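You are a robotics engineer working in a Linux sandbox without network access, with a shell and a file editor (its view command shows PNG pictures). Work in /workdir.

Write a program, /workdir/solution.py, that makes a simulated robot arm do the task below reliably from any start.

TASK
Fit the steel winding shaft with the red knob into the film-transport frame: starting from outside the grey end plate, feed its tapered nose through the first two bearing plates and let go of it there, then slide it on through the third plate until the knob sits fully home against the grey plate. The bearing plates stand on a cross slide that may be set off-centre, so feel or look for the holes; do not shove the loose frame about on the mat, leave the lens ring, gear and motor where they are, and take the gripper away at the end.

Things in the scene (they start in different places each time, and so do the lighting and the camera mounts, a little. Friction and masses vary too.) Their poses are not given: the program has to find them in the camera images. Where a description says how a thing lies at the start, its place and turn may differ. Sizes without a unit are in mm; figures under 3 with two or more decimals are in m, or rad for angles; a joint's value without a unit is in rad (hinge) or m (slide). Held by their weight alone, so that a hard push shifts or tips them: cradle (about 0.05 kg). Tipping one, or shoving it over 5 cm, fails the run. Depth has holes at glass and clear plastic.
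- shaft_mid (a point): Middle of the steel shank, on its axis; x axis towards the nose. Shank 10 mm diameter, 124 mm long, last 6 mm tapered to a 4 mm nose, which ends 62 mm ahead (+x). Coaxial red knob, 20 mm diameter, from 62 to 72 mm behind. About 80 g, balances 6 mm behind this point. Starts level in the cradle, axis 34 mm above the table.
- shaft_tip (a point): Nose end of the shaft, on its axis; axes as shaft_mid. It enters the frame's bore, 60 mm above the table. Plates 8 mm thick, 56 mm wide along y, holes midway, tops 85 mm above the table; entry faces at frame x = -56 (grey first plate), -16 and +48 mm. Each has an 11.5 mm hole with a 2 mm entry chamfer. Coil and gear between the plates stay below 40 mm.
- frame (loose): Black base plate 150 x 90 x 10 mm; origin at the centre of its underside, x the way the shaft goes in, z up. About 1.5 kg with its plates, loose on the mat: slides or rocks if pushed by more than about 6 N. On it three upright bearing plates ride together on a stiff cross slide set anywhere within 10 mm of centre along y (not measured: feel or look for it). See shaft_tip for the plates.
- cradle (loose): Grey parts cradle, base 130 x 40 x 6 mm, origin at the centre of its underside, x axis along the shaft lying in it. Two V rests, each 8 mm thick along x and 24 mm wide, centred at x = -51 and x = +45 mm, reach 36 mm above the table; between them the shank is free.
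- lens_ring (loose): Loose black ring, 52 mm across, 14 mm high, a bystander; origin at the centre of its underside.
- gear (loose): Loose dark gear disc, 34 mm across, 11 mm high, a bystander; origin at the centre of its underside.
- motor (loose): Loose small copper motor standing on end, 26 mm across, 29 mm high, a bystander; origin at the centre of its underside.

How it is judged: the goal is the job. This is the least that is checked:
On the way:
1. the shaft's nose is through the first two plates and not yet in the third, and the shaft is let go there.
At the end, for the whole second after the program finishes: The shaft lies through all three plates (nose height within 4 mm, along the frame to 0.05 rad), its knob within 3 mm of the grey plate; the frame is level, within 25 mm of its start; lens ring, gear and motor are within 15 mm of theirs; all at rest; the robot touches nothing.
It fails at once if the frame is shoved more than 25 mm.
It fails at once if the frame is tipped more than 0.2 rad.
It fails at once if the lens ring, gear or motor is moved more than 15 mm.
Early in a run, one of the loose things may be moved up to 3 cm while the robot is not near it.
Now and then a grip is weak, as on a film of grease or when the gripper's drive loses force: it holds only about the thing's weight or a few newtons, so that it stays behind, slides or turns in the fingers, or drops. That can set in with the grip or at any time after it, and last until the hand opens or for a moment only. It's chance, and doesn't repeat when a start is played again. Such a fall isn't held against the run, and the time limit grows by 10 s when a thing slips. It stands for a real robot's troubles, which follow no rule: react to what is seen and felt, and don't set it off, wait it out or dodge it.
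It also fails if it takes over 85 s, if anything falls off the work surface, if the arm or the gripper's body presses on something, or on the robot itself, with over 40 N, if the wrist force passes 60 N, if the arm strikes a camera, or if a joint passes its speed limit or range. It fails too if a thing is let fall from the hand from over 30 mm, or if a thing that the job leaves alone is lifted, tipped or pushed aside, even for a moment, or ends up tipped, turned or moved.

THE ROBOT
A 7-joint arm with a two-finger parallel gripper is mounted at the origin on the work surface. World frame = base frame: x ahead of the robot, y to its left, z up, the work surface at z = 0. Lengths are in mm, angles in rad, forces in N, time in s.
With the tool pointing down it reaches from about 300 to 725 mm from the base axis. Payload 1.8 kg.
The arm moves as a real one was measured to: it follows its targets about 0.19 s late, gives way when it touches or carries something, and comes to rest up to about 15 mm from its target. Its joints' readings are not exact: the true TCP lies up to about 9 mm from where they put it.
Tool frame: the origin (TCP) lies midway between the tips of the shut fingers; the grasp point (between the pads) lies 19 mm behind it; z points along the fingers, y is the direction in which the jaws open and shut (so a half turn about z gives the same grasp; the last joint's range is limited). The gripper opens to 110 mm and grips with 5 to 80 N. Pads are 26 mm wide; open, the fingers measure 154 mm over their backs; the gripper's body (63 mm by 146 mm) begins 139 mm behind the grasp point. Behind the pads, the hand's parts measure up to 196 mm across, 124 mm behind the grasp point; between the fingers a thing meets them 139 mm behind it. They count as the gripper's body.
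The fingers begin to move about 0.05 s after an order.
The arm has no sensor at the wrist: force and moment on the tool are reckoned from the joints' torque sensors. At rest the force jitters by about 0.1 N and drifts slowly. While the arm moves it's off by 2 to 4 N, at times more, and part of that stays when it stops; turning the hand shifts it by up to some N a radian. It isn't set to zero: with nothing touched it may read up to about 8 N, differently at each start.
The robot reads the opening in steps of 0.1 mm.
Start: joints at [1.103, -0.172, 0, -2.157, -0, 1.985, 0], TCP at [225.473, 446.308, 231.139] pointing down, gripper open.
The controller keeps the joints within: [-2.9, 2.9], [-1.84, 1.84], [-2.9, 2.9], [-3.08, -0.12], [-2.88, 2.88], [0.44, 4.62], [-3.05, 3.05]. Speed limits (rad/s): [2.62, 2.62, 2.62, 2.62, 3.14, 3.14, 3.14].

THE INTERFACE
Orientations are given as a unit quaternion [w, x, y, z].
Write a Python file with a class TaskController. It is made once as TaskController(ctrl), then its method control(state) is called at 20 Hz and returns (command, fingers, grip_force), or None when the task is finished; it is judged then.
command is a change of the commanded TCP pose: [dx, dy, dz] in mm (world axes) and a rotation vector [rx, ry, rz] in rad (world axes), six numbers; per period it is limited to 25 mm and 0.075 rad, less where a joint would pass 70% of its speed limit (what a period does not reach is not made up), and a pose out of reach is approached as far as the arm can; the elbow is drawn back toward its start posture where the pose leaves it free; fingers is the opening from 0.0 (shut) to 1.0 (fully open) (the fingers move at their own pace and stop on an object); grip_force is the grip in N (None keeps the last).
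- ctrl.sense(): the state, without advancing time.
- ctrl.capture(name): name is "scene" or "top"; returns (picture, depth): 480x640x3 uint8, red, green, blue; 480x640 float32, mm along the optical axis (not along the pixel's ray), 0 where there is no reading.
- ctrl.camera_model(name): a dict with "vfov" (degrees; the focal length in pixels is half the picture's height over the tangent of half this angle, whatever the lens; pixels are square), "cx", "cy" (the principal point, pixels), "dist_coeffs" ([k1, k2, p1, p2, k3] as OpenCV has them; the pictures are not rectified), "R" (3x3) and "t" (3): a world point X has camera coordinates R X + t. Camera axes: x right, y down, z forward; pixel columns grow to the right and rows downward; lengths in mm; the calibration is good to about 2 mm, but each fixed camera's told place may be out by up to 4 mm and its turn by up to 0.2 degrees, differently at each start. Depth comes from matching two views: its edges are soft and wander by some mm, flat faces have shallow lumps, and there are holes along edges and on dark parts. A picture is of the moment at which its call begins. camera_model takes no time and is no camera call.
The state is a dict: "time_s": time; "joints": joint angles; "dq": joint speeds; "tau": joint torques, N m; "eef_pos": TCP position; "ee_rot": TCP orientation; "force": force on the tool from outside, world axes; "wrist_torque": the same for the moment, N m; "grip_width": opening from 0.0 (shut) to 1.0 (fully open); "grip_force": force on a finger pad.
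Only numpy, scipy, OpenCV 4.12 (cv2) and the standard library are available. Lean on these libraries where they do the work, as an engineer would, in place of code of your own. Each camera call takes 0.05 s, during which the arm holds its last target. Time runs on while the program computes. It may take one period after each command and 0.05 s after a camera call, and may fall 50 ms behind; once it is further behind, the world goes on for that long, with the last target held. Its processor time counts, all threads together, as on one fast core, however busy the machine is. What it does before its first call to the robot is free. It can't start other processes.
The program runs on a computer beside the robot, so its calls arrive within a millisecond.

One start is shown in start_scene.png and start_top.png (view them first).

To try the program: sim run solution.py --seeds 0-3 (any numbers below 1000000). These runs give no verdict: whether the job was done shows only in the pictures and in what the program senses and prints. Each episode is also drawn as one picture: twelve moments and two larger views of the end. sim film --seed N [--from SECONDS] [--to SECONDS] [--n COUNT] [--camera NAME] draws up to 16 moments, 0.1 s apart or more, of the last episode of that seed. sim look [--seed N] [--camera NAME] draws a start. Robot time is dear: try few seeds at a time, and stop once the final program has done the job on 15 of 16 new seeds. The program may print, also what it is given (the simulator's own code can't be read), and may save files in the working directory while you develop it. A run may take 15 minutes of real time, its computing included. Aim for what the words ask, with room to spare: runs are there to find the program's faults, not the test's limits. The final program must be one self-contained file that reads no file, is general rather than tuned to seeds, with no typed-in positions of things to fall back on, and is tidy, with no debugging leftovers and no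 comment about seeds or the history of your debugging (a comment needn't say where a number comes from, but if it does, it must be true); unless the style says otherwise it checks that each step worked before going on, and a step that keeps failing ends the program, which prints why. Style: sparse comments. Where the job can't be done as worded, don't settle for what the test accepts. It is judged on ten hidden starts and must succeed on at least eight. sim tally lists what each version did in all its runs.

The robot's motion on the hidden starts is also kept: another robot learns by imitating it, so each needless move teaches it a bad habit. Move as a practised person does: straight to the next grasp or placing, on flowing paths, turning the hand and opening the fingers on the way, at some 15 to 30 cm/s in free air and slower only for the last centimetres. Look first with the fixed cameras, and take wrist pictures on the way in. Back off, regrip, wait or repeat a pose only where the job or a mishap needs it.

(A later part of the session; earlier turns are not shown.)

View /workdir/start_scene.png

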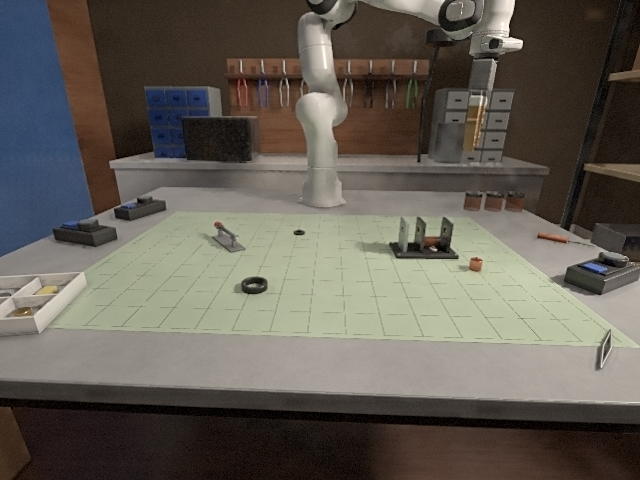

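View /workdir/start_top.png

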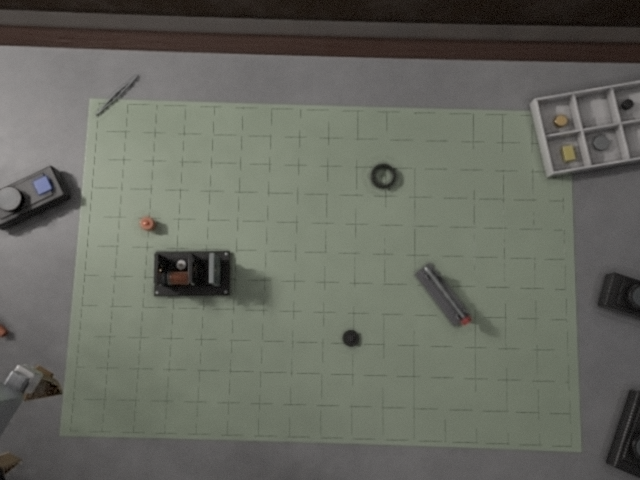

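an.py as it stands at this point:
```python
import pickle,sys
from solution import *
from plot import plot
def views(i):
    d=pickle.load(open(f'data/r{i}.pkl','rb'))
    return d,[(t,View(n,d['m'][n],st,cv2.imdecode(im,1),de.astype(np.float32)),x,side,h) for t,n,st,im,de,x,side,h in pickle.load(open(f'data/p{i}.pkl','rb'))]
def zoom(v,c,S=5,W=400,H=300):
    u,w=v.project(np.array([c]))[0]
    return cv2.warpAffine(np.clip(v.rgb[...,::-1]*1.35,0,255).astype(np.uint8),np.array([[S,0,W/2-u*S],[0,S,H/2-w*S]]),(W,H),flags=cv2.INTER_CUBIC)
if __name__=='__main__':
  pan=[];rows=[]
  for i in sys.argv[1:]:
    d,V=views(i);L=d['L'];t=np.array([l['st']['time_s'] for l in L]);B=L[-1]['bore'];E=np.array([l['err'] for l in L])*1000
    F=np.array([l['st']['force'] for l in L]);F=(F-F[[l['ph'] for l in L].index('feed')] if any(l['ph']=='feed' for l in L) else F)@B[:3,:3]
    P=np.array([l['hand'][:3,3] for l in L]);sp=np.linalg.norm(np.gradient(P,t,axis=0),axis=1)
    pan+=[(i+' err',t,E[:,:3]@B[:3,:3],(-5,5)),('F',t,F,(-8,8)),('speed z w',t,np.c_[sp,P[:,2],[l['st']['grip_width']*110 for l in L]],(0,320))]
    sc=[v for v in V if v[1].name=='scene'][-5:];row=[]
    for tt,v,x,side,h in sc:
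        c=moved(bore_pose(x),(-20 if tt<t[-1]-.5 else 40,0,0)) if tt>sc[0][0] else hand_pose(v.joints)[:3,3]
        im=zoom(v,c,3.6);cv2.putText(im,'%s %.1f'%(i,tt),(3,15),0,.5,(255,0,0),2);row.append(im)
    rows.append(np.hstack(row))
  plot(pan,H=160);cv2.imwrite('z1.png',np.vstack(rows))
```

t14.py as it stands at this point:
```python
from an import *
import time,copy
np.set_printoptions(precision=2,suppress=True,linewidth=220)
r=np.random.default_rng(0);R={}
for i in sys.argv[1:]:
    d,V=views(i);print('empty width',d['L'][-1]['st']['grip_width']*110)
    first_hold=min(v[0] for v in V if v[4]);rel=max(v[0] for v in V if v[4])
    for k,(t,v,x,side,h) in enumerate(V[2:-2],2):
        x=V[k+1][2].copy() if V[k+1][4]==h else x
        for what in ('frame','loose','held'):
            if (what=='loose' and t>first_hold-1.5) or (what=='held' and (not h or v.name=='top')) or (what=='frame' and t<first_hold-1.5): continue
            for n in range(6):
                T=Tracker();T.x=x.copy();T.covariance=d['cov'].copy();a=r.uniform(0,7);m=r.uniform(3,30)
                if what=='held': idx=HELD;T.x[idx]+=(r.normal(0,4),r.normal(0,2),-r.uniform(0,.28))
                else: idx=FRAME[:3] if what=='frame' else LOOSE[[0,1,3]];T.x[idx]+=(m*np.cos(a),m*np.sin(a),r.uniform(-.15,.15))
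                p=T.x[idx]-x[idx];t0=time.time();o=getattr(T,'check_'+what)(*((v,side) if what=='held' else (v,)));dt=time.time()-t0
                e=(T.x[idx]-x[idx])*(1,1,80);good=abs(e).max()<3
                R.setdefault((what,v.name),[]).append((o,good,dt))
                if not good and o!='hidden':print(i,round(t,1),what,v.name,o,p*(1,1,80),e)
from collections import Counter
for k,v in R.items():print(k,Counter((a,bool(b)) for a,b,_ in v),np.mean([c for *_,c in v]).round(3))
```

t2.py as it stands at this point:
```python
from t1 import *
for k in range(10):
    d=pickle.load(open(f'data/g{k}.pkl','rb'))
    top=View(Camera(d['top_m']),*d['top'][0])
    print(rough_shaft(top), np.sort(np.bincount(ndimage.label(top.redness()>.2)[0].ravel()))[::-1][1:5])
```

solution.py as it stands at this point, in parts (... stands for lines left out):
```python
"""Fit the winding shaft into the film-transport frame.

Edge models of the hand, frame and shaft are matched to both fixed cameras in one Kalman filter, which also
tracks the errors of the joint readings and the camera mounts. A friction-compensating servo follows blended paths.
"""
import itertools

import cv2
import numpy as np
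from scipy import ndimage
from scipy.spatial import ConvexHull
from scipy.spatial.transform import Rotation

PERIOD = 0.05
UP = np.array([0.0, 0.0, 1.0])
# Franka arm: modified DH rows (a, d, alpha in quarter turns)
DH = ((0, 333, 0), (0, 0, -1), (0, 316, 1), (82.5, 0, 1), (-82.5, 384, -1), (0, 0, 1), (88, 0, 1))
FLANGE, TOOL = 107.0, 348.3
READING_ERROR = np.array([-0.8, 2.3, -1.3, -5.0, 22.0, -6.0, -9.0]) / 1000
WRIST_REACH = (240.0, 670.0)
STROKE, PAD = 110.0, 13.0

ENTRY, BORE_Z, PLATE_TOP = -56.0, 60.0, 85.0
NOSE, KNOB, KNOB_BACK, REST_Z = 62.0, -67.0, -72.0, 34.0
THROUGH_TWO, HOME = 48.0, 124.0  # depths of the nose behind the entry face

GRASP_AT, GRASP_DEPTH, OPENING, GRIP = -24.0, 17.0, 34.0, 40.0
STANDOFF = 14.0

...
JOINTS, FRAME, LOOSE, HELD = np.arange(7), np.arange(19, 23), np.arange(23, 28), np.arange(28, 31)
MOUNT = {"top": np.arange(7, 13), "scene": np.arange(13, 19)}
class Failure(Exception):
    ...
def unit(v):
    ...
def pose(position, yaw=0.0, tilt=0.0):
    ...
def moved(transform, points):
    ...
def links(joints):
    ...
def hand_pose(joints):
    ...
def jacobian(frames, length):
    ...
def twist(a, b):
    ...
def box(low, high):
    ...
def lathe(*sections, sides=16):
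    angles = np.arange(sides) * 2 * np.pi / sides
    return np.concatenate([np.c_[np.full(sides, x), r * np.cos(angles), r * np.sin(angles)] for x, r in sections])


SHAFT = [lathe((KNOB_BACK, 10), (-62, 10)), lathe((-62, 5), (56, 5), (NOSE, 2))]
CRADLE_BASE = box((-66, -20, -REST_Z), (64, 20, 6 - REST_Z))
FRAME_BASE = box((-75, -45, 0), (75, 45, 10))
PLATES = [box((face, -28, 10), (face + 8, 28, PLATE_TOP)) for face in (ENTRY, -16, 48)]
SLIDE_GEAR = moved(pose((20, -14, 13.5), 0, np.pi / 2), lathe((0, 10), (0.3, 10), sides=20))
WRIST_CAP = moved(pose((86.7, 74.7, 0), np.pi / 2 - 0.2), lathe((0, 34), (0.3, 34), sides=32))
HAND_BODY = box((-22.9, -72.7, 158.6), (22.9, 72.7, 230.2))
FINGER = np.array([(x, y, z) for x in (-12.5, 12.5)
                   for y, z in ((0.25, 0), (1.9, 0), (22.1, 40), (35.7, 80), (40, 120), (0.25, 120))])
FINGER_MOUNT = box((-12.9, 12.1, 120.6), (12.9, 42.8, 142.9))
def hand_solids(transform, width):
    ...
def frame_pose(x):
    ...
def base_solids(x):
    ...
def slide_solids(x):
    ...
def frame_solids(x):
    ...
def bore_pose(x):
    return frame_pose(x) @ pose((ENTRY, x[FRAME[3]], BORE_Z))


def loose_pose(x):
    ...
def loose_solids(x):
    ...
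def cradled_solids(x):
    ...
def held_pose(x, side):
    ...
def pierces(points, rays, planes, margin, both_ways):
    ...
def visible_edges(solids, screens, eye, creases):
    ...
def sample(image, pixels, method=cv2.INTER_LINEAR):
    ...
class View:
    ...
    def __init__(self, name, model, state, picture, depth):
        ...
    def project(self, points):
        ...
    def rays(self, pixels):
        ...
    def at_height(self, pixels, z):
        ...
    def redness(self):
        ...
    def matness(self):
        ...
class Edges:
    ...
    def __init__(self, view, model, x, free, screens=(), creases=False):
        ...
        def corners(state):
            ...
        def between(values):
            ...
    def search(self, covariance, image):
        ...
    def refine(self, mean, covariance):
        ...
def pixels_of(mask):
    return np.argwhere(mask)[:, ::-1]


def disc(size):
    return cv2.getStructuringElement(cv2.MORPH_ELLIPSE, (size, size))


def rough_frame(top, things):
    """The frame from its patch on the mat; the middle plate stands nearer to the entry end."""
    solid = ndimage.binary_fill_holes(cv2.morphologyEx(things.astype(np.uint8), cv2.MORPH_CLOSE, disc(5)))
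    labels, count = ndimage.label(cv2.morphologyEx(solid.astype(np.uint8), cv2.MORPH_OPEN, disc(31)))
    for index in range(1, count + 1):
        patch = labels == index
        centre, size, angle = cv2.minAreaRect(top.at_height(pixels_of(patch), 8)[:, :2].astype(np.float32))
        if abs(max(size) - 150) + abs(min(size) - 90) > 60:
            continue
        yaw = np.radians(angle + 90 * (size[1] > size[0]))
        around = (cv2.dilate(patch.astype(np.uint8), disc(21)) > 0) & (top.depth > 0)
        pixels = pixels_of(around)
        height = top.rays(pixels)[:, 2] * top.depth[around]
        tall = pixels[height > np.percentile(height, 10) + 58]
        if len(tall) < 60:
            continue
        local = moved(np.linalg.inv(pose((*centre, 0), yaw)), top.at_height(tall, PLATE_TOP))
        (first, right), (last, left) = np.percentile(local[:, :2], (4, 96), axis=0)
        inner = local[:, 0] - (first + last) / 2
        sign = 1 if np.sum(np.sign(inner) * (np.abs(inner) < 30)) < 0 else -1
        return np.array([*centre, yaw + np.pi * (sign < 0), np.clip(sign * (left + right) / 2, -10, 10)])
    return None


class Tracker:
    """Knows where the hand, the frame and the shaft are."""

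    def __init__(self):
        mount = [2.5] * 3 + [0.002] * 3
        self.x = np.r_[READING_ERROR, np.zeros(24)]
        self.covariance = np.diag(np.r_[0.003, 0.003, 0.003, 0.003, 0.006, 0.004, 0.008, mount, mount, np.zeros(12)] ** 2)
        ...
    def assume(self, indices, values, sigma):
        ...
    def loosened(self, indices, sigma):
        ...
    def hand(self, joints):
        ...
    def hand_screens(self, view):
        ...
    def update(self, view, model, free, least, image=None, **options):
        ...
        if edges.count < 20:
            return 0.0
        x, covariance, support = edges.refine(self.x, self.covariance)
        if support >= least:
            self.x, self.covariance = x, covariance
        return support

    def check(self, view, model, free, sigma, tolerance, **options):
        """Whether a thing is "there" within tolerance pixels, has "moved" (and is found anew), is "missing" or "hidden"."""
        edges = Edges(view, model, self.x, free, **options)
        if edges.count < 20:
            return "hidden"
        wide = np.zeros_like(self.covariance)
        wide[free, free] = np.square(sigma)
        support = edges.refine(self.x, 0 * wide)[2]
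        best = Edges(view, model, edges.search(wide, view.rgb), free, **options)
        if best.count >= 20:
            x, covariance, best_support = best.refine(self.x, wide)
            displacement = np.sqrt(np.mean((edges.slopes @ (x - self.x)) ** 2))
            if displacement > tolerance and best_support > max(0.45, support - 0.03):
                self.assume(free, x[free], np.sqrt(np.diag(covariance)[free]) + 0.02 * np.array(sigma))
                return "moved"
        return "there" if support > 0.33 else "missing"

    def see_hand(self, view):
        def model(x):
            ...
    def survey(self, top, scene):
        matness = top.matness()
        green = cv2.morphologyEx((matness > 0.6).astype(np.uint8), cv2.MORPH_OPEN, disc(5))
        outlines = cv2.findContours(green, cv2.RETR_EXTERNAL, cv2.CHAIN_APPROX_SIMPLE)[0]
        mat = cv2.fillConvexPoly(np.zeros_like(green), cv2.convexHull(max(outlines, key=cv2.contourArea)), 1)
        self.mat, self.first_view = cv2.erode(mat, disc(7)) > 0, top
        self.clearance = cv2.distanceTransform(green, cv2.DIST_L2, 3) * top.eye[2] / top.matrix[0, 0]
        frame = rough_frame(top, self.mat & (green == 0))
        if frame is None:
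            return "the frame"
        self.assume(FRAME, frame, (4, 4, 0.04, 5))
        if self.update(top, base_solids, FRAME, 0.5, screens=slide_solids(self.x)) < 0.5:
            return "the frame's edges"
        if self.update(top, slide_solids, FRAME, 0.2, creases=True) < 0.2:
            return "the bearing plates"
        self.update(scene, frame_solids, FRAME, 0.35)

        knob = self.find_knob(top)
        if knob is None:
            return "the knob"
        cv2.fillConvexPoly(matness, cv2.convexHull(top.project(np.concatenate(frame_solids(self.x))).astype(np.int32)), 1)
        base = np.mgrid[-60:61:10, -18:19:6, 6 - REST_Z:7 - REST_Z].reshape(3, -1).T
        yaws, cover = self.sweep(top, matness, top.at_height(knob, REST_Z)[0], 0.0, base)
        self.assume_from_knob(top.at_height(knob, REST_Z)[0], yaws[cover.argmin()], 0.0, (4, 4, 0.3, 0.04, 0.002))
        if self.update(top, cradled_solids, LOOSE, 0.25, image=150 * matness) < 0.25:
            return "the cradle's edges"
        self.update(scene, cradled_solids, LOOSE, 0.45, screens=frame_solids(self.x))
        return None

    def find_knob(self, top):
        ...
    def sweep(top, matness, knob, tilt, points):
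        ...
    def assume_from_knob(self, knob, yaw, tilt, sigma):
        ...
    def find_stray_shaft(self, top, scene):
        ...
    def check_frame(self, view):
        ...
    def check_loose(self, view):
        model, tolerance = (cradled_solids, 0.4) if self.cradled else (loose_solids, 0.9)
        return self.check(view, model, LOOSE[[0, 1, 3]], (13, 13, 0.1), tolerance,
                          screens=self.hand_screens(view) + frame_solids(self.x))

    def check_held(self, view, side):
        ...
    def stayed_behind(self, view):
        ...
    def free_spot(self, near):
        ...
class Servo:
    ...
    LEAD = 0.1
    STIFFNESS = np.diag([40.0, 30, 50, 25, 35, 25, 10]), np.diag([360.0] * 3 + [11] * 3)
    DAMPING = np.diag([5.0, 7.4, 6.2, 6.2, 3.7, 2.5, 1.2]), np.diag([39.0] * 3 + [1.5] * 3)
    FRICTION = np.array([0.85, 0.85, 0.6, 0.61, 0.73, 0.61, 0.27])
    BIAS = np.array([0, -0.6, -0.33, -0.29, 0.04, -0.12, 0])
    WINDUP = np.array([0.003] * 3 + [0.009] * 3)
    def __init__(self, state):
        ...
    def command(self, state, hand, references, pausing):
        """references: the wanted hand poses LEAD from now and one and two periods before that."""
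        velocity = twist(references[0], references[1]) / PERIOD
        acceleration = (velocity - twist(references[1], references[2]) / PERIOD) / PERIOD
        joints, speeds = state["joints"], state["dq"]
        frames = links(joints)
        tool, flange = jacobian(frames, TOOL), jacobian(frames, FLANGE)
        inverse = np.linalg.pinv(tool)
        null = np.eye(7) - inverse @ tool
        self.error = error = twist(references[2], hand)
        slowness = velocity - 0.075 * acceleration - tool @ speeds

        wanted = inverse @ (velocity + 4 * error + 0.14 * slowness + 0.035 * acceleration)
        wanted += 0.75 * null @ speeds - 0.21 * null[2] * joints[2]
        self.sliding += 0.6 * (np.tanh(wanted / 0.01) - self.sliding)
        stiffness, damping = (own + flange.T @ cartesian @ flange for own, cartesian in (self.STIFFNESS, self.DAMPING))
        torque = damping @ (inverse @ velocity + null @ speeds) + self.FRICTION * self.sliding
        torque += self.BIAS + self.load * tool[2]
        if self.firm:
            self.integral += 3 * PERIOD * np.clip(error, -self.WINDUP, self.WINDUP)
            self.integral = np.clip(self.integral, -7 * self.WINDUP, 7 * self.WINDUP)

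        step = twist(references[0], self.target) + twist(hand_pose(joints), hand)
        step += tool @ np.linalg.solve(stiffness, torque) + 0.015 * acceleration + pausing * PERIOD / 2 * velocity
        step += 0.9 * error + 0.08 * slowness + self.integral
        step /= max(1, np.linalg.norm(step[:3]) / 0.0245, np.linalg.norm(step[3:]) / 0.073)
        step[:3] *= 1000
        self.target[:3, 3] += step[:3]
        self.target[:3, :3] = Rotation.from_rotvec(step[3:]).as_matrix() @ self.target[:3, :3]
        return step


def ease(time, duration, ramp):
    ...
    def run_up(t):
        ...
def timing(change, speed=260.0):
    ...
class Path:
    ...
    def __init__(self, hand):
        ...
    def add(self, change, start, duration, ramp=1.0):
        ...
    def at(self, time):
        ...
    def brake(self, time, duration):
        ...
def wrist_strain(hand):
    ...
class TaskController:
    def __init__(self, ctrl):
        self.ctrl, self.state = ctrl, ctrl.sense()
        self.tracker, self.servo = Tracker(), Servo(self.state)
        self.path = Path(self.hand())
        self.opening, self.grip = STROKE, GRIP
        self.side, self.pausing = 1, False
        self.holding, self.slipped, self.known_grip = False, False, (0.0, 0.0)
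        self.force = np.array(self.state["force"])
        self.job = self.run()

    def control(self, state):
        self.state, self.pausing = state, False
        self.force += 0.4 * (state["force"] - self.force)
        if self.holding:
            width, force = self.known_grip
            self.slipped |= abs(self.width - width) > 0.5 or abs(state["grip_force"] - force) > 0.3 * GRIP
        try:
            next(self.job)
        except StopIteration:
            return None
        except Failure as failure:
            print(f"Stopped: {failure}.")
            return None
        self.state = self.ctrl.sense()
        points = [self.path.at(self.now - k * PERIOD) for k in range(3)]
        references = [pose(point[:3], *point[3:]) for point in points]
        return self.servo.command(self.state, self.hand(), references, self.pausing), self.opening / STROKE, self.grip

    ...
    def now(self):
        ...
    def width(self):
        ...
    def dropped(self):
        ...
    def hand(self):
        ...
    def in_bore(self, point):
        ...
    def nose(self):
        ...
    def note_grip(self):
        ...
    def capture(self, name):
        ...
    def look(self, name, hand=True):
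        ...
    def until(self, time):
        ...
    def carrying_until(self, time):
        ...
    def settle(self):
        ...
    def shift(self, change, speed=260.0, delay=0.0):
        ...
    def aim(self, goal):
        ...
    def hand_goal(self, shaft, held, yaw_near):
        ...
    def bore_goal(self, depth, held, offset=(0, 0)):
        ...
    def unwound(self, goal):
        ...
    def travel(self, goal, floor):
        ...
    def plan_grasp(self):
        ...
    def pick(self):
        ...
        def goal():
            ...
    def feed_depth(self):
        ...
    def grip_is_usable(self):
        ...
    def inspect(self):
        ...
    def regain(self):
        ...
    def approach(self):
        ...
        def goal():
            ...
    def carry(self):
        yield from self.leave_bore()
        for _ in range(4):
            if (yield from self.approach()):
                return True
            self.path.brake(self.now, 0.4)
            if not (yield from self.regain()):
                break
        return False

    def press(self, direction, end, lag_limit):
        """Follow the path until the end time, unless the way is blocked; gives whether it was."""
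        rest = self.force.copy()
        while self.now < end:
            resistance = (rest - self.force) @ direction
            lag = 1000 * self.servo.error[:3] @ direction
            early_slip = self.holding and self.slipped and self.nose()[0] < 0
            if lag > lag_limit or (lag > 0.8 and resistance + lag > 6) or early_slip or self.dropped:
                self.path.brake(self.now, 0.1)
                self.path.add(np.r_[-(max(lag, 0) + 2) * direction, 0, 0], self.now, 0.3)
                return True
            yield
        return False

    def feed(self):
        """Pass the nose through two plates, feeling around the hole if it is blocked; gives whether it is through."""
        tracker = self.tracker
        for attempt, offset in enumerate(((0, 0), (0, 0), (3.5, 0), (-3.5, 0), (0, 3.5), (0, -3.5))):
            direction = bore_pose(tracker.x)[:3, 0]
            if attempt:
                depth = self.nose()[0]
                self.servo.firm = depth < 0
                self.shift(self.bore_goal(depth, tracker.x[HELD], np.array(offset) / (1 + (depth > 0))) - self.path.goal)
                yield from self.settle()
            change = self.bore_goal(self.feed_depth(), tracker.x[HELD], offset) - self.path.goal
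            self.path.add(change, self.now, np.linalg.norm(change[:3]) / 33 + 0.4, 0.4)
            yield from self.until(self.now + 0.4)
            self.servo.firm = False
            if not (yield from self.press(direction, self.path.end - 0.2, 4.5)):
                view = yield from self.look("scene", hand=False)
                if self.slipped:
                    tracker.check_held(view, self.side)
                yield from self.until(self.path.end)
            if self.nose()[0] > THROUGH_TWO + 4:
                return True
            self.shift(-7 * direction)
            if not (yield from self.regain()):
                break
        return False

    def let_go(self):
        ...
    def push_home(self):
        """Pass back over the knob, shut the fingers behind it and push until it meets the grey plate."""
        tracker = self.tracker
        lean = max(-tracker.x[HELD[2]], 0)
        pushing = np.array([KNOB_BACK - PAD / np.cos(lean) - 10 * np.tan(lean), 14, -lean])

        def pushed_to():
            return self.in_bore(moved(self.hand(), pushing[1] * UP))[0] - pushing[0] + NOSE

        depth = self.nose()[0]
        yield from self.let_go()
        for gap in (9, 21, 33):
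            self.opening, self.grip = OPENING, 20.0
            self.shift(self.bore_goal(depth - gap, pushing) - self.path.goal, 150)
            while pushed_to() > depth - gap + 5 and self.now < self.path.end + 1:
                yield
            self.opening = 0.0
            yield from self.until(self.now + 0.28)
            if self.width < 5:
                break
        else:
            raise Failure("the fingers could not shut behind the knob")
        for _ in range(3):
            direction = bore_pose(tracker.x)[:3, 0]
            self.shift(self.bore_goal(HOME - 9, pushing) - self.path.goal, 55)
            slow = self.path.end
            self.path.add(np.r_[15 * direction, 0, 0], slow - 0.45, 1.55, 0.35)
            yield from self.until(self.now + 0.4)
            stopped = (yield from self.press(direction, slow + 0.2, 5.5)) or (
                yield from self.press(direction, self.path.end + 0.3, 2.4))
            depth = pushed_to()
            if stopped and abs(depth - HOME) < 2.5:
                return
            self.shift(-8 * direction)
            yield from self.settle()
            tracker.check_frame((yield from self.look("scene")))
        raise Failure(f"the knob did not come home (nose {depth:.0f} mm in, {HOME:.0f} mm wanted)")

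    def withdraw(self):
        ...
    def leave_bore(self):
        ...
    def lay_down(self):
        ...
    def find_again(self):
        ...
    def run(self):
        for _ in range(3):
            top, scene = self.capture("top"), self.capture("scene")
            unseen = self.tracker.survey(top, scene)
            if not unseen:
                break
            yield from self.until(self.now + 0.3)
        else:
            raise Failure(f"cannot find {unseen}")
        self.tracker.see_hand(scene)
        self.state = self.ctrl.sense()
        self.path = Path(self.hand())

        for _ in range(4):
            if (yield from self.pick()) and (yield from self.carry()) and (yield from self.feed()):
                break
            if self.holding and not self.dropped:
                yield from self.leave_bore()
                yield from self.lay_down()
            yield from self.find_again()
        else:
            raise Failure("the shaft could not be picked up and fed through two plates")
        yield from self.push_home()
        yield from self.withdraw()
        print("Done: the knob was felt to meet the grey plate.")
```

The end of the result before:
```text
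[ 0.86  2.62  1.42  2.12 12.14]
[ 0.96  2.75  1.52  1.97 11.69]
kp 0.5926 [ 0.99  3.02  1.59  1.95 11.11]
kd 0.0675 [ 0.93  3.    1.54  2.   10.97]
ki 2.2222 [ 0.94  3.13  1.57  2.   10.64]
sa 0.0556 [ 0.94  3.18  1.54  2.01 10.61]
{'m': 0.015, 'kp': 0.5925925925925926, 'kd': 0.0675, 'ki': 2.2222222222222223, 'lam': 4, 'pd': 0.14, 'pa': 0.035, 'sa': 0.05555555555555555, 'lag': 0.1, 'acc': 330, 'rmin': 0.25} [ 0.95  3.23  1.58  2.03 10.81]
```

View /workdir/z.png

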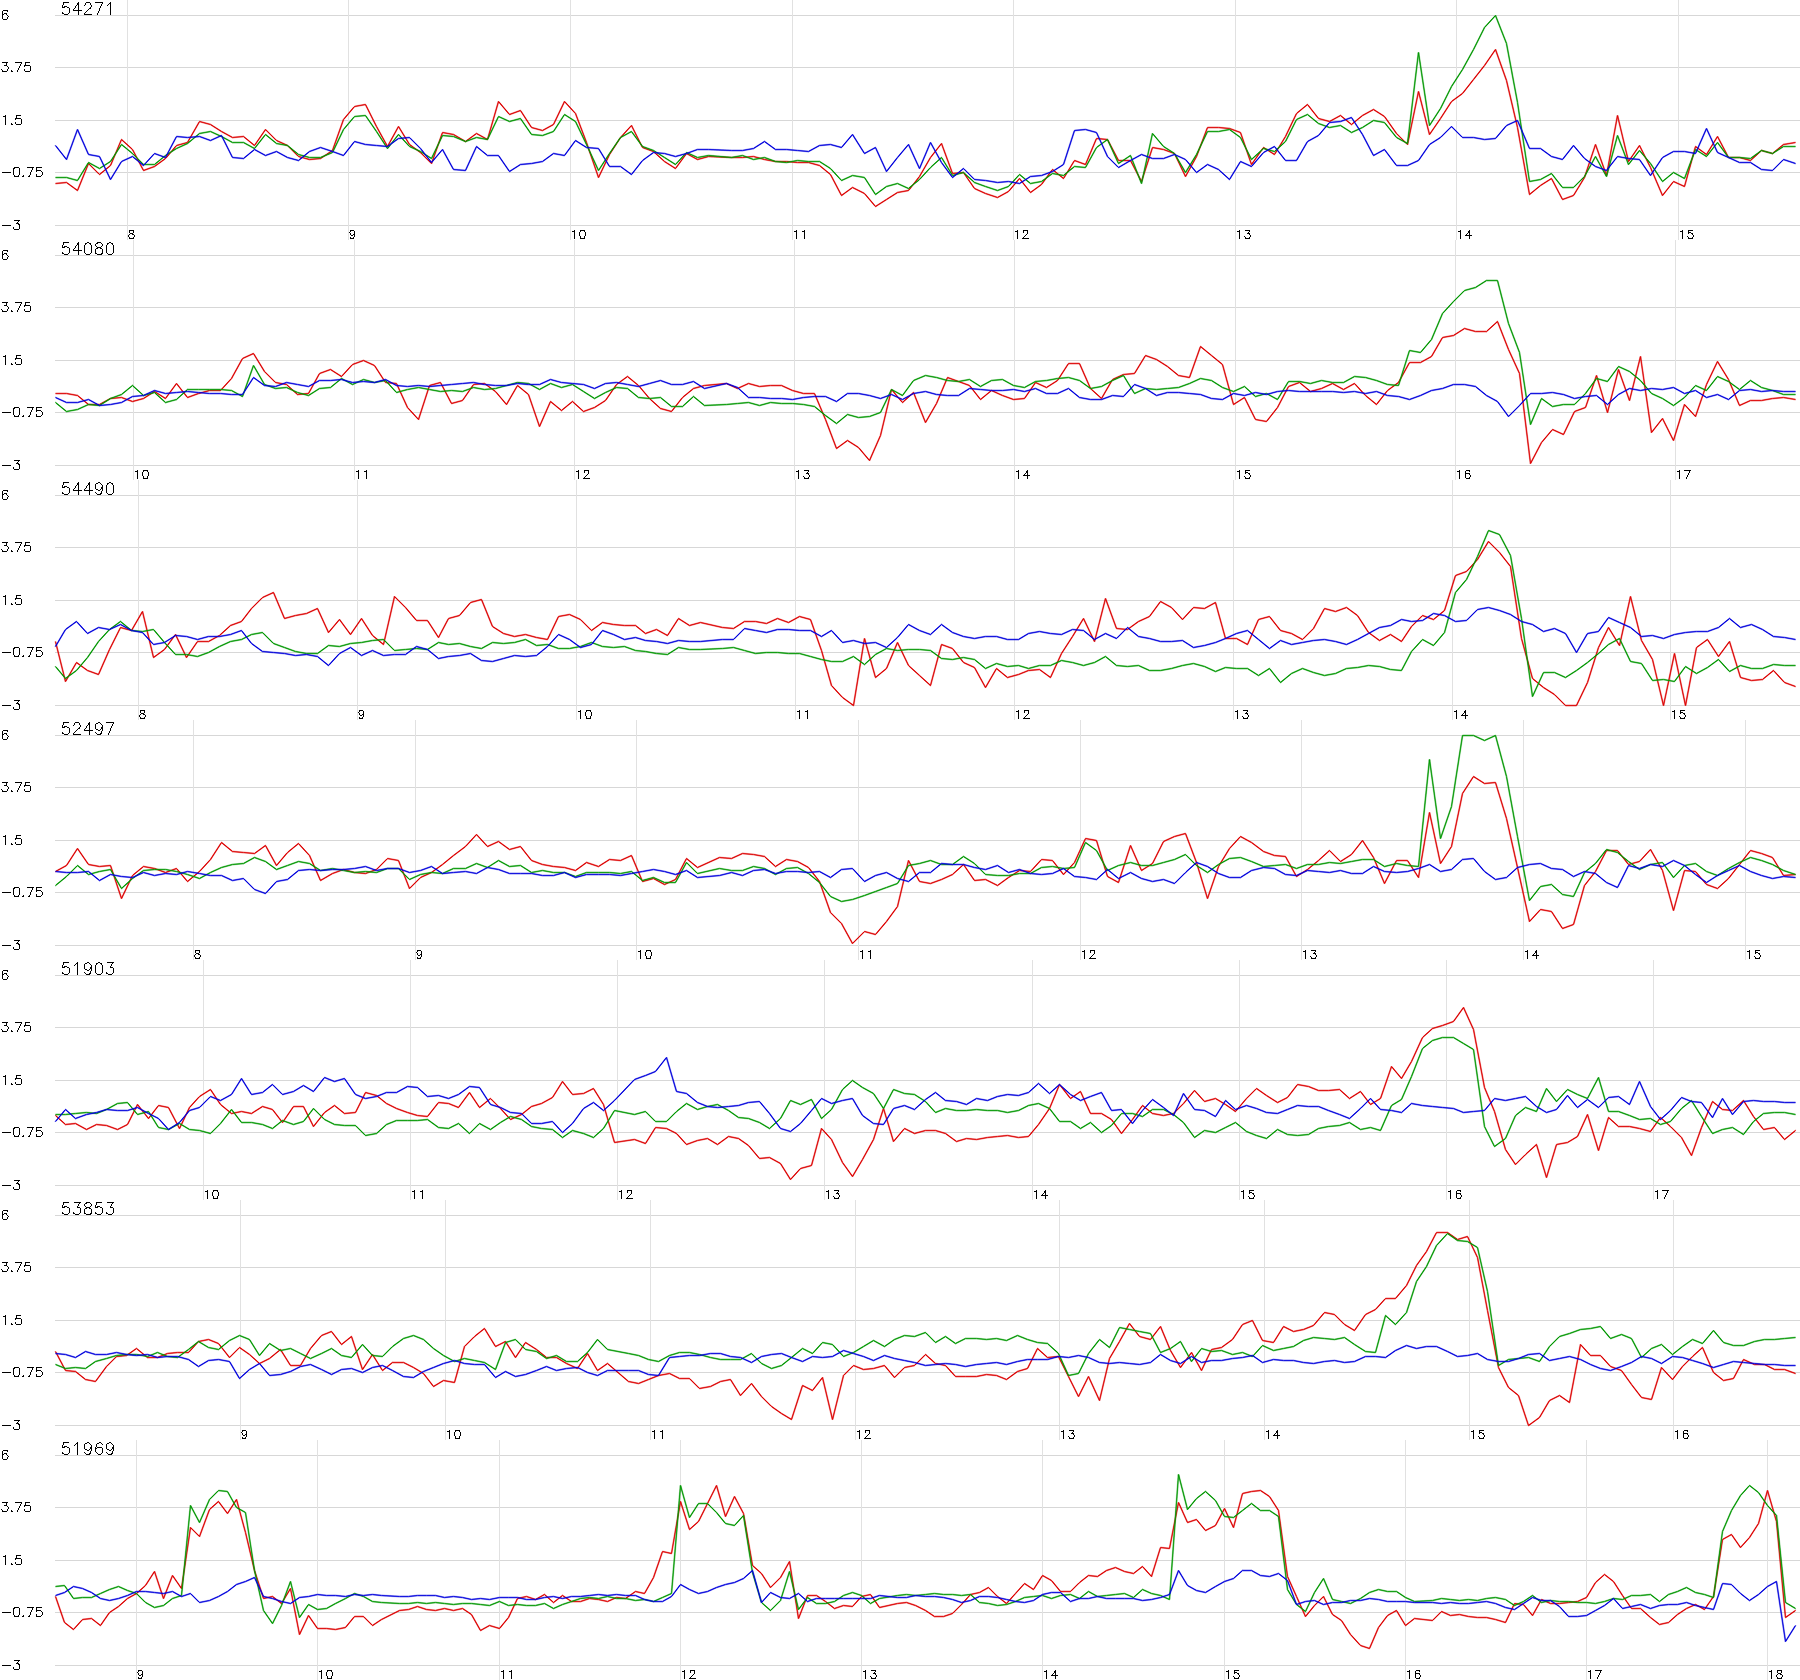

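```bash
cd /workdir; python3 - <<'E'
t=open('solution.py').read()
def rep(a,b):
    global t
    assert t.count(a)==1,a
    t=t.replace(a,b)
def between(a,b,new):
    global t
    i=t.index(a);j=t.index(b,i);t=t[:i]+new+t[j:]
rep("0.9 * error + 0.08 * slowness","0.7 * error + 0.065 * slowness");rep("3 * PERIOD * np.clip","2.5 * PERIOD * np.clip");rep("0.075 * acceleration","0.06 * acceleration")
rep("ENTRY, BORE_Z, PLATE_TOP = -56.0, 60.0, 85.0","PLATE_FACES = np.array([-56.0, -16.0, 48.0])\nBORE_Z, PLATE_TOP = 60.0, 85.0")
rep("for face in (ENTRY, -16, 48)]","for face in PLATE_FACES]");rep("pose((ENTRY, x[FRAME[3]], BORE_Z))","pose((PLATE_FACES[0], x[FRAME[3]], BORE_Z))")
between("def rough_frame","class Tracker",'''def rough_frame(top, mat):
    """Middle and yaw of the three plates, from the heights in the depth picture."""
    pixels = pixels_of(mat & (top.depth > 0))[::2]
    height = top.rays(pixels)[:, 2] * top.depth[pixels[:, 1], pixels[:, 0]]
    height -= np.median(height)
    points = top.at_height(pixels, PLATE_TOP)[(height > 55) & (height < 110)]
    if len(points) < 50:
        return None
    middle = np.median(points, 0)
    points = points[np.linalg.norm(points - middle, axis=1) < 110] - middle
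    places = np.arange(-100, 101)
    comb = np.exp(-0.5 * ((places[:, None] - PLATE_FACES - 4) / 5) ** 2).sum(1)
    yaws = np.linspace(-np.pi, np.pi, 150, endpoint=False)
    along = points[:, :2] @ [np.cos(yaws), np.sin(yaws)]
    match = np.array([np.correlate(np.histogram(a, len(places), (-100.5, 100.5))[0], comb, "same") for a in along.T])
    yaw, place = np.unravel_index(match.argmax(), match.shape)
    if match.max() < 0.5 * len(points):
        return None
    across = np.percentile(points @ pose(middle, yaws[yaw])[:3, 1], (4, 96)).mean()
    return np.r_[moved(pose(middle, yaws[yaw]), (places[place], across, 0))[:2], yaws[yaw]]


''')
between("        frame = rough_frame(","        knob = self.find_knob(top)",'''        frame = rough_frame(top, self.mat)
        if frame is None:
            return "the frame"
        self.assume(FRAME, np.r_[frame, 0], (7, 7, 0.05, 4.2))
        if self.update(top, base_solids, FRAME, 0.5, screens=slide_solids(self.x)) < 0.5:
            return "the frame's edges"
        # The bright gear rides on the cross slide and shows its setting more clearly than the dark plates.
        gear = Edges(top, lambda x: slide_solids(x)[-1:], self.x, FRAME[3:])
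        self.assume(FRAME[3:], gear.search(self.covariance, top.rgb)[FRAME[3:]], [1.5])
        self.update(top, slide_solids, FRAME, 0.2, creases=True)
        if self.update(scene, frame_solids, FRAME, 0.5) < 0.5 or abs(self.x[FRAME[3]]) > 12:
            return "the bearing plates"

''')
rep("        self.force = np.array(self.state[\"force\"])\n","        self.moments = deque(maxlen=10)\n        self.first_place = None\n")
rep("import itertools\n","import itertools\nfrom collections import deque\n")
rep('''        self.force += 0.4 * (state["force"] - self.force)\n''','''        self.moments.append(np.array(state["wrist_torque"]))\n''')
between("    def press(","    def feed(",'''    def press(self, end, most):
        """Move along the bore until the end time, unless over most newtons resist; gives whether it stopped short."""
        along, across = bore_pose(self.tracker.x)[:3, :2].T
        rest = np.mean(self.moments, 0)
        while self.now < end:
            # The wrist moment shows a force at the fingertips with less noise than the force reading does.
            resistance = min((self.moments[k] - rest) @ across for k in (-1, -2)) / ((TOOL - FLANGE) / 1000)
            lag = 1000 * self.servo.error[:3] @ along
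            early_slip = self.holding and self.slipped and self.nose()[0] < 0
            if resistance > most or lag > 2 * most or early_slip or self.dropped:
                self.path.brake(self.now, 0.05)
                self.path.add(np.r_[-(max(lag, 0) + 2) * along, 0, 0], self.now, 0.3)
                return True
            yield
        return False

    def mind_frame(self):
        place = self.tracker.x[FRAME[:2]]
        if self.first_place is None:
            self.first_place = place
        if np.linalg.norm(place - self.first_place) > 15:
            raise Failure("the frame keeps being pushed along the mat")

''')
rep('''            direction = bore_pose(tracker.x)[:3, 0]
            if attempt:''','''            self.mind_frame()
            if attempt:''')
between("            if not (yield from self.press(direction, self.path.end - 0.2","            if not (yield from self.regain()):\n                break\n        return False\n\n    def let_go",'''            yield from self.press(self.path.end - 0.25, 2.4)
            view = yield from self.look("scene", hand=False)
            if self.slipped:
                tracker.check_held(view, self.side)
            if tracker.check_frame(view) == "missing":
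                raise Failure("the frame is no longer where it was")
            yield from self.until(self.path.end - 0.05)
            if self.nose()[0] > THROUGH_TWO + 4:
                return True
            self.shift(-7 * bore_pose(tracker.x)[:3, 0])
''')
rep('''            stopped = (yield from self.press(direction, slow + 0.2, 5.5)) or (
                yield from self.press(direction, self.path.end + 0.3, 2.4))
''','''            stopped = (yield from self.press(slow + 0.1, 2.8)) or (yield from self.press(self.path.end + 0.3, 1.8))
''')
rep('''        for _ in range(3):
            direction = bore_pose''','''        for _ in range(3):
            self.mind_frame()
            direction = bore_pose''')
open('solution.py','w').write(t)
E
cat > rp4.py <<'E'
from an import *
import glob,time
np.set_printoptions(precision=2,suppress=True,linewidth=220)
S=[]
for k in range(10):
    d=pickle.load(open(f'data/g{k}.pkl','rb'));S.append((k,[View(n,d[n+'_m'],d['st'],*d[n][0]) for n in('top','scene')]))
for f in sorted(glob.glob('data/r*.pkl')):
    d,V=views(f[6:-4]);S.append((f[6:-4],[V[0][1],V[1][1]]))
for k,v in S:
    T=Tracker();sup=[];u=T.update
    def up(*a,**k): r=u(*a,**k);sup.append(r);return r
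    T.update=up
    t=time.time();r=T.survey(*v);T.see_hand(v[1]);t1=time.time()-t
    print(k,r,T.x[FRAME],(rough_frame(v[0],T.mat)-T.x[FRAME[:3]]),T.x[LOOSE],np.array(sup),round(t1,2))
E
OMP_NUM_THREADS=1 python3 rp4.py
```

```text
0 None [560.82  51.03   1.11   5.94] [-6.94  5.83  0.06] [ 515.5  -344.87   33.89    0.72   -0.  ] [0.98 0.69 0.92 0.83 0.85 0.73] 0.3
1 None [428.39 123.73   0.53  -7.89] [ 3.02 -8.75 -0.02] [ 394.4  -230.35   33.97    1.17   -0.  ] [0.95 0.55 0.85 0.64 0.89 0.76] 0.27
2 None [603.82 193.26  -1.68  -2.49] [-8.25  2.19  0.17] [ 492.27 -333.22   33.81    0.66    0.  ] [0.8  0.6  0.94 0.78 0.92 0.66] 0.26
3 None [552.    77.98   1.39   1.48] [-1.82 -2.59 -0.05] [ 616.99 -242.19   33.87    0.85    0.  ] [0.94 0.6  0.86 0.77 0.87 0.74] 0.26
4 None [525.36 224.85   1.47   1.45] [-4.12 -5.69 -0.01] [ 517.8  -137.45   33.88    1.26    0.  ] [0.92 0.66 0.82 0.91 0.88 0.77] 0.27
5 None [531.55 113.84  -1.76   9.74] [ 6.92 -5.04  0.08] [ 469.04 -274.87   33.99    1.05    0.  ] [0.95 0.5  0.94 0.33 0.9  0.82] 0.27
6 None [556.85  78.51   0.26  -8.83] [-3.6  -8.46 -0.01] [ 539.73 -391.85   33.91    0.12    0.  ] [0.88 0.67 0.91 0.61 0.79 0.73] 0.26
7 None [476.82 205.46  -0.32  -3.55] [-3.59 -5.52  0.03] [ 534.25 -360.65   34.      0.44   -0.  ] [0.92 0.61 0.99 0.59 0.84 0.77] 0.26
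8 None [492.98 156.98  -3.06   6.85] [-0.87 -7.3   0.  ] [ 403.08 -312.86   34.02   -0.18   -0.  ] [0.95 0.63 0.97 0.52 0.81 0.7 ] 0.25
9 None [648.69  25.76  -1.04   5.56] [ 2.05  4.09 -0.05] [ 512.76 -213.15   33.85    0.23   -0.  ] [0.93 0.6  0.96 0.46 0.81 0.78] 0.25
51903 None [513.65 -31.48  -2.26  -9.5 ] [-13.41   7.57   0.04] [ 517.84 -188.63   33.76    0.64    0.  ] [0.93 0.58 0.94 0.68 0.84 0.72] 0.24
51969 None [698.51  76.22   3.09   8.34] [-6.28 -6.48  0.01] [ 494.82 -160.17   33.97    0.95   -0.  ] [0.94 0.43 0.95 0.51 0.91 0.58] 0.24
52256 None [700.26  47.52   2.11   5.92] [-10.15  -1.61  -0.02] [ 573.2  -347.6    33.92    0.69   -0.  ] [0.78 0.45 0.93 0.64 0.9  0.79] 0.25
52497 None [428.46 123.71   0.53  -7.87] [ 2.64 -8.9  -0.02] [ 394.49 -230.38   33.96    1.17   -0.  ] [0.95 0.55 0.84 0.64 0.87 0.8 ] 0.24
53853 None [614.64  10.73   1.65   1.14] [-6.8  -0.34  0.03] [ 555.4  -322.81   33.98    0.81   -0.  ] [0.97 0.61 0.93 0.78 0.9  0.8 ] 0.24
54080 None [603.73 193.39  -1.68  -2.49] [-8.16  2.06  0.17] [ 492.17 -333.13   33.81    0.66    0.  ] [0.8  0.6  0.94 0.78 0.9  0.66] 0.23
54271 None [560.55  51.03   1.11   5.95] [-6.35  5.82  0.06] [ 515.3  -344.88   33.88    0.72   -0.  ] [0.97 0.68 0.91 0.83 0.84 0.78] 0.24
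54490 None [551.99  77.99   1.39   1.5 ] [-1.94 -3.26 -0.05] [ 616.91 -242.1    33.88    0.85    0.  ] [0.94 0.6  0.85 0.77 0.86 0.75] 0.24
```

```bash
cd /workdir; python3 - <<'E'
t=open('solution.py').read()
def rep(a,b):
    global t
    assert t.count(a)==1,a
    t=t.replace(a,b)
rep('''        self.assume(FRAME, np.r_[frame, 0], (7, 7, 0.05, 4.2))
''','''        self.assume(FRAME, np.r_[frame, 0], (10, 10, 0.11, 0))
        base = Edges(top, base_solids, self.x, FRAME)
        self.assume(FRAME, base.search(self.covariance, top.rgb)[FRAME], (4, 4, 0.03, 4.2))
''')
rep('''        if self.update(top, cradled_solids, LOOSE, 0.25, image=150 * matness) < 0.25:
            return "the cradle's edges"
        self.update(scene, cradled_solids, LOOSE, 0.45, screens=frame_solids(self.x))
        return None
''','''        support = self.update(top, cradled_solids, LOOSE, 0.15, image=150 * matness)
        support += self.update(scene, cradled_solids, LOOSE, 0.45, screens=frame_solids(self.x))
        return None if support > 0.6 else "the cradle's edges"
''')
rep("sigma, tolerance, **options):","sigma, tolerance, image=None, **options):")
rep("edges.search(wide, view.rgb)","edges.search(wide, view.rgb if image is None else image)")
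rep('''        return self.check(view, model, LOOSE[[0, 1, 3]], (13, 13, 0.1), tolerance,
''','''        image = 150 * view.matness() if view.name == "top" else None
        return self.check(view, model, LOOSE[[0, 1, 3]], (13, 13, 0.1), tolerance, image,
''')
open('solution.py','w').write(t)
E
OMP_NUM_THREADS=1 python3 rp4.py;  OMP_NUM_THREADS=1 python3 t14.py 54271 54080 54490 52497 51903 53853| grep -v held;(cat solution.py; echo FAULT=None; cat devtail.py) > dev.py; sim run dev.py --seeds 41,46,7,43
```

```text
0 None [562.29  50.67   1.11   6.  ] [-8.41  6.2   0.06] [ 516.78 -345.13   33.88    0.72   -0.  ] [0.97 0.69 0.91 0.83 0.87 0.7 ] 0.33
1 None [427.95 123.86   0.53  -7.88] [ 3.46 -8.88 -0.02] [ 393.97 -230.24   33.97    1.17   -0.  ] [0.97 0.55 0.85 0.64 0.89 0.76] 0.32
2 None [603.57 193.53  -1.69  -2.47] [-8.    1.91  0.18] [ 492.69 -332.79   33.82    0.66    0.  ] [0.89 0.6  0.96 0.8  0.92 0.68] 0.31
3 None [552.73  77.91   1.39   1.54] [-2.55 -2.52 -0.05] [ 617.63 -242.25   33.87    0.85    0.  ] [0.96 0.6  0.86 0.75 0.87 0.75] 0.31
4 None [525.83 224.99   1.47   1.49] [-4.6  -5.83 -0.01] [ 518.22 -137.32   33.88    1.26    0.  ] [0.93 0.66 0.82 0.9  0.86 0.74] 0.31
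5 None [531.15 113.97  -1.76   9.76] [ 7.32 -5.17  0.08] [ 468.56 -274.64   33.98    1.05    0.  ] [0.87 0.5  0.94 0.32 0.87 0.83] 0.31
6 None [556.41  79.18   0.26  -8.86] [-3.16 -9.13 -0.01] [ 539.17 -391.21   33.9     0.12    0.  ] [0.84 0.71 0.92 0.61 0.78 0.74] 0.31
7 None [477.38 205.39  -0.32  -3.57] [-4.15 -5.45  0.03] [ 536.4  -359.81   34.04    0.44   -0.  ] [0.95 0.61 0.99 0.79 0.85 0.78] 0.31
8 None [492.56 157.23  -3.06   6.86] [-0.46 -7.55  0.  ] [ 402.74 -312.68   34.01   -0.18   -0.  ] [0.95 0.63 0.97 0.53 0.82 0.73] 0.31
9 None [649.37  25.72  -1.04   5.56] [ 1.36  4.12 -0.05] [ 513.43 -213.17   33.85    0.23   -0.  ] [0.91 0.61 0.97 0.47 0.82 0.77] 0.3
51903 None [514.18 -31.85  -2.26  -9.53] [-13.94   7.94   0.04] [ 518.23 -189.06   33.76    0.64    0.  ] [0.92 0.57 0.94 0.69 0.83 0.7 ] 0.31
51969 None [699.16  76.8    3.09   8.34] [-6.92 -7.07  0.01] [ 495.7  -159.26   33.97    0.95   -0.  ] [0.94 0.43 0.94 0.52 0.9  0.53] 0.31
52256 None [700.92  47.57   2.11   5.95] [-10.81  -1.67  -0.02] [ 573.43 -347.83   33.9     0.69   -0.  ] [0.77 0.45 0.94 0.61 0.89 0.78] 0.32
52497 None [428.49 123.87   0.53  -7.89] [ 2.61 -9.07 -0.02] [ 394.54 -230.31   33.96    1.17   -0.  ] [0.98 0.55 0.84 0.64 0.87 0.79] 0.32
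53853 None [615.14  10.7    1.64   1.17] [-7.31 -0.3   0.03] [ 555.7  -322.9    33.97    0.81   -0.  ] [0.95 0.61 0.93 0.77 0.9  0.76] 0.31
54080 None [603.52 193.65  -1.69  -2.47] [-7.95  1.79  0.18] [ 492.63 -332.69   33.83    0.66   -0.  ] [0.89 0.6  0.96 0.78 0.92 0.7 ] 0.3
54271 None [562.18  50.68   1.11   5.99] [-7.98  6.18  0.06] [ 516.7  -345.07   33.87    0.72   -0.  ] [0.97 0.69 0.91 0.83 0.84 0.73] 0.31
54490 None [552.76  77.9    1.39   1.58] [-2.71 -3.16 -0.05] [ 617.66 -242.23   33.88    0.85    0.  ] [0.95 0.6  0.86 0.76 0.86 0.76] 0.31
empty width 0.4141176470588235
empty width 0.4141176470588235
empty width 0.4141176470588235
54490 2.7 loose top moved [-13.31  -8.01  -6.66] [-2.43 -3.11 -0.14]
54490 2.7 loose top moved [-11.67 -21.33  -7.5 ] [-2.54 -3.09 -0.02]
empty width 0.4141176470588235
52497 1.5 loose top moved [  4.9  -20.81   6.42] [-1.34 -3.26  0.15]
empty width 0.4141176470588235
51903 5.0 loose top moved [16.95  0.44 -3.05] [3.5  0.98 0.19]
51903 5.0 loose top moved [11.96 -1.22  3.9 ] [3.49 0.2  2.31]
51903 5.0 loose top missing [  8.42   3.22 -10.  ] [  8.42   3.22 -10.  ]
51903 5.0 loose top moved [ 3.15  5.54 -3.04] [3.72 0.63 1.27]
51903 6.7 frame top moved [  7.67   5.8  -11.02] [-3.39  0.6  -3.67]
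51903 6.7 frame top moved [ -5.8  -16.93  -2.67] [-5.47 -7.07 -0.06]
51903 6.7 frame top moved [-14.7    8.31  -6.37] [-3.14  0.52 -3.26]
empty width 0.4141176470588235
53853 2.8 loose top moved [24.24  8.34 -8.07] [-2.87 -3.12  0.3 ]
53853 2.8 loose top moved [-25.45 -13.64  -9.15] [-3.07 -3.32  0.32]
53853 2.8 loose top moved [29.45  1.66 -8.42] [-2.87 -3.16  0.3 ]
('loose', 'scene') Counter({('moved', True): 144}) 0.037
('loose', 'top') Counter({('moved', True): 66, ('moved', False): 9, ('hidden', False): 8, ('missing', False): 1}) 0.041
('frame', 'top') Counter({('moved', True): 57, ('moved', False): 3}) 0.052
('frame', 'scene') Counter({('moved', True): 114}) 0.04
seed 41: ran (19.09 s, 0.09 s of it while the program computed)
  peaks (forces smoothed over 0.04 s; joint_speed as a share of its limit): {'wrist_N': 3.37, 'joint_speed': 0.31}
  printed:
    (7.79, 'check_held', 'scene', 'moved') [ 0.    0.    0.    0.    0.    0.    0.    0.    0.   -2.4   0.44 -0.01] 
    (9.79, 'press', 11.99, False) depth 60.9
    (14.14, 'press', 15.39, False) depth 58.5
    (15.39, 'press', 15.99, True) depth 64.2
    Done: the knob was felt to meet the grey plate.
    id 52256 frame [703.27  46.89   2.11   5.98] held [-25.87  18.01  -0.16] dq [-0.84  2.75 -0.46 -4.   24.51 -5.66 -4.83]
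seed 46: ran (19.17 s, 0.12 s of it while the program computed)
  peaks (forces smoothed over 0.04 s; joint_speed as a share of its limit): {'wrist_N': 3.21, 'joint_speed': 0.44}
  printed:
    (1.73, 'check_loose', 'top', 'moved') [ 0.    0.    0.    0.   -2.14 -3.32  0.   -0.    0.    0.    0.    0.  ] 
    (3.27, 'check_loose', 'scene', 'moved') [0.   0.   0.   0.   2.3  3.17 0.   0.   0.   0.   0.   0.  ] 
    (9.78, 'press', 11.78, False) depth 54.6
    (13.88, 'press', 15.32, False) depth 54.3
    (15.32, 'press', 16.07, True) depth 62.1
    Done: the knob was felt to meet the grey plate.
    id 51969 frame [699.85  76.26   3.09   8.27] held [-23.98  16.97  -0.32] dq [ 0.56  3.01 -3.29 -4.81 21.3  -5.6  -7.12]
seed 7: ran (19.37 s, 0.12 s of it while the program computed)
  peaks (forces smoothed over 0.04 s; joint_speed as a share of its limit): {'wrist_N': 4.47, 'joint_speed': 0.34}
  printed:
    (9.92, 'press', 12.17, False) depth 62.9
    (14.27, 'press', 15.52, False) depth 56.1
    (15.52, 'press', 16.27, True) depth 64.0
    Done: the knob was felt to meet the grey plate.
    id 53839 frame [477.87 205.78  -0.32  -3.6 ] held [-23.41  17.53   0.  ] dq [-2.71  0.52  0.52 -5.14 21.58 -4.83 -0.19]
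seed 43: ran (18.97 s, 0.23 s of it while the program computed)
  peaks (forces smoothed over 0.04 s; joint_speed as a share of its limit): {'wrist_N': 3.88, 'joint_speed': 0.38}
  printed:
    (7.42, 'check_held', 'scene', 'moved') [ 0.    0.    0.    0.    0.    0.    0.    0.    0.   -1.29 -3.45 -0.02] 
    (8.12, 'check_held', 'scene', 'moved') [0.   0.   0.   0.   0.   0.   0.   0.   0.   0.07 3.05 0.01] 
    (9.62, 'press', 11.93, False) depth 65.9
    (13.97, 'press', 15.18, False) depth 57.7
    (15.18, 'press', 15.88, True) depth 65.0
    Done: the knob was felt to meet the grey plate.
    id 53436 frame [567.74 -16.86   0.73   1.8 ] held [-24.75  16.83  -0.  ] dq [ -0.67   1.28  -1.3   -4.8   27.8   -7.8  -10.5 ]
seed 7 drawn, picture: /workdir/pics/film_28_7.png
seed 41 drawn, picture: /workdir/pics/film_28_41.png
seed 43 drawn, picture: /workdir/pics/film_28_43.png
seed 46 drawn, picture: /workdir/pics/film_28_46.png
4 run
```

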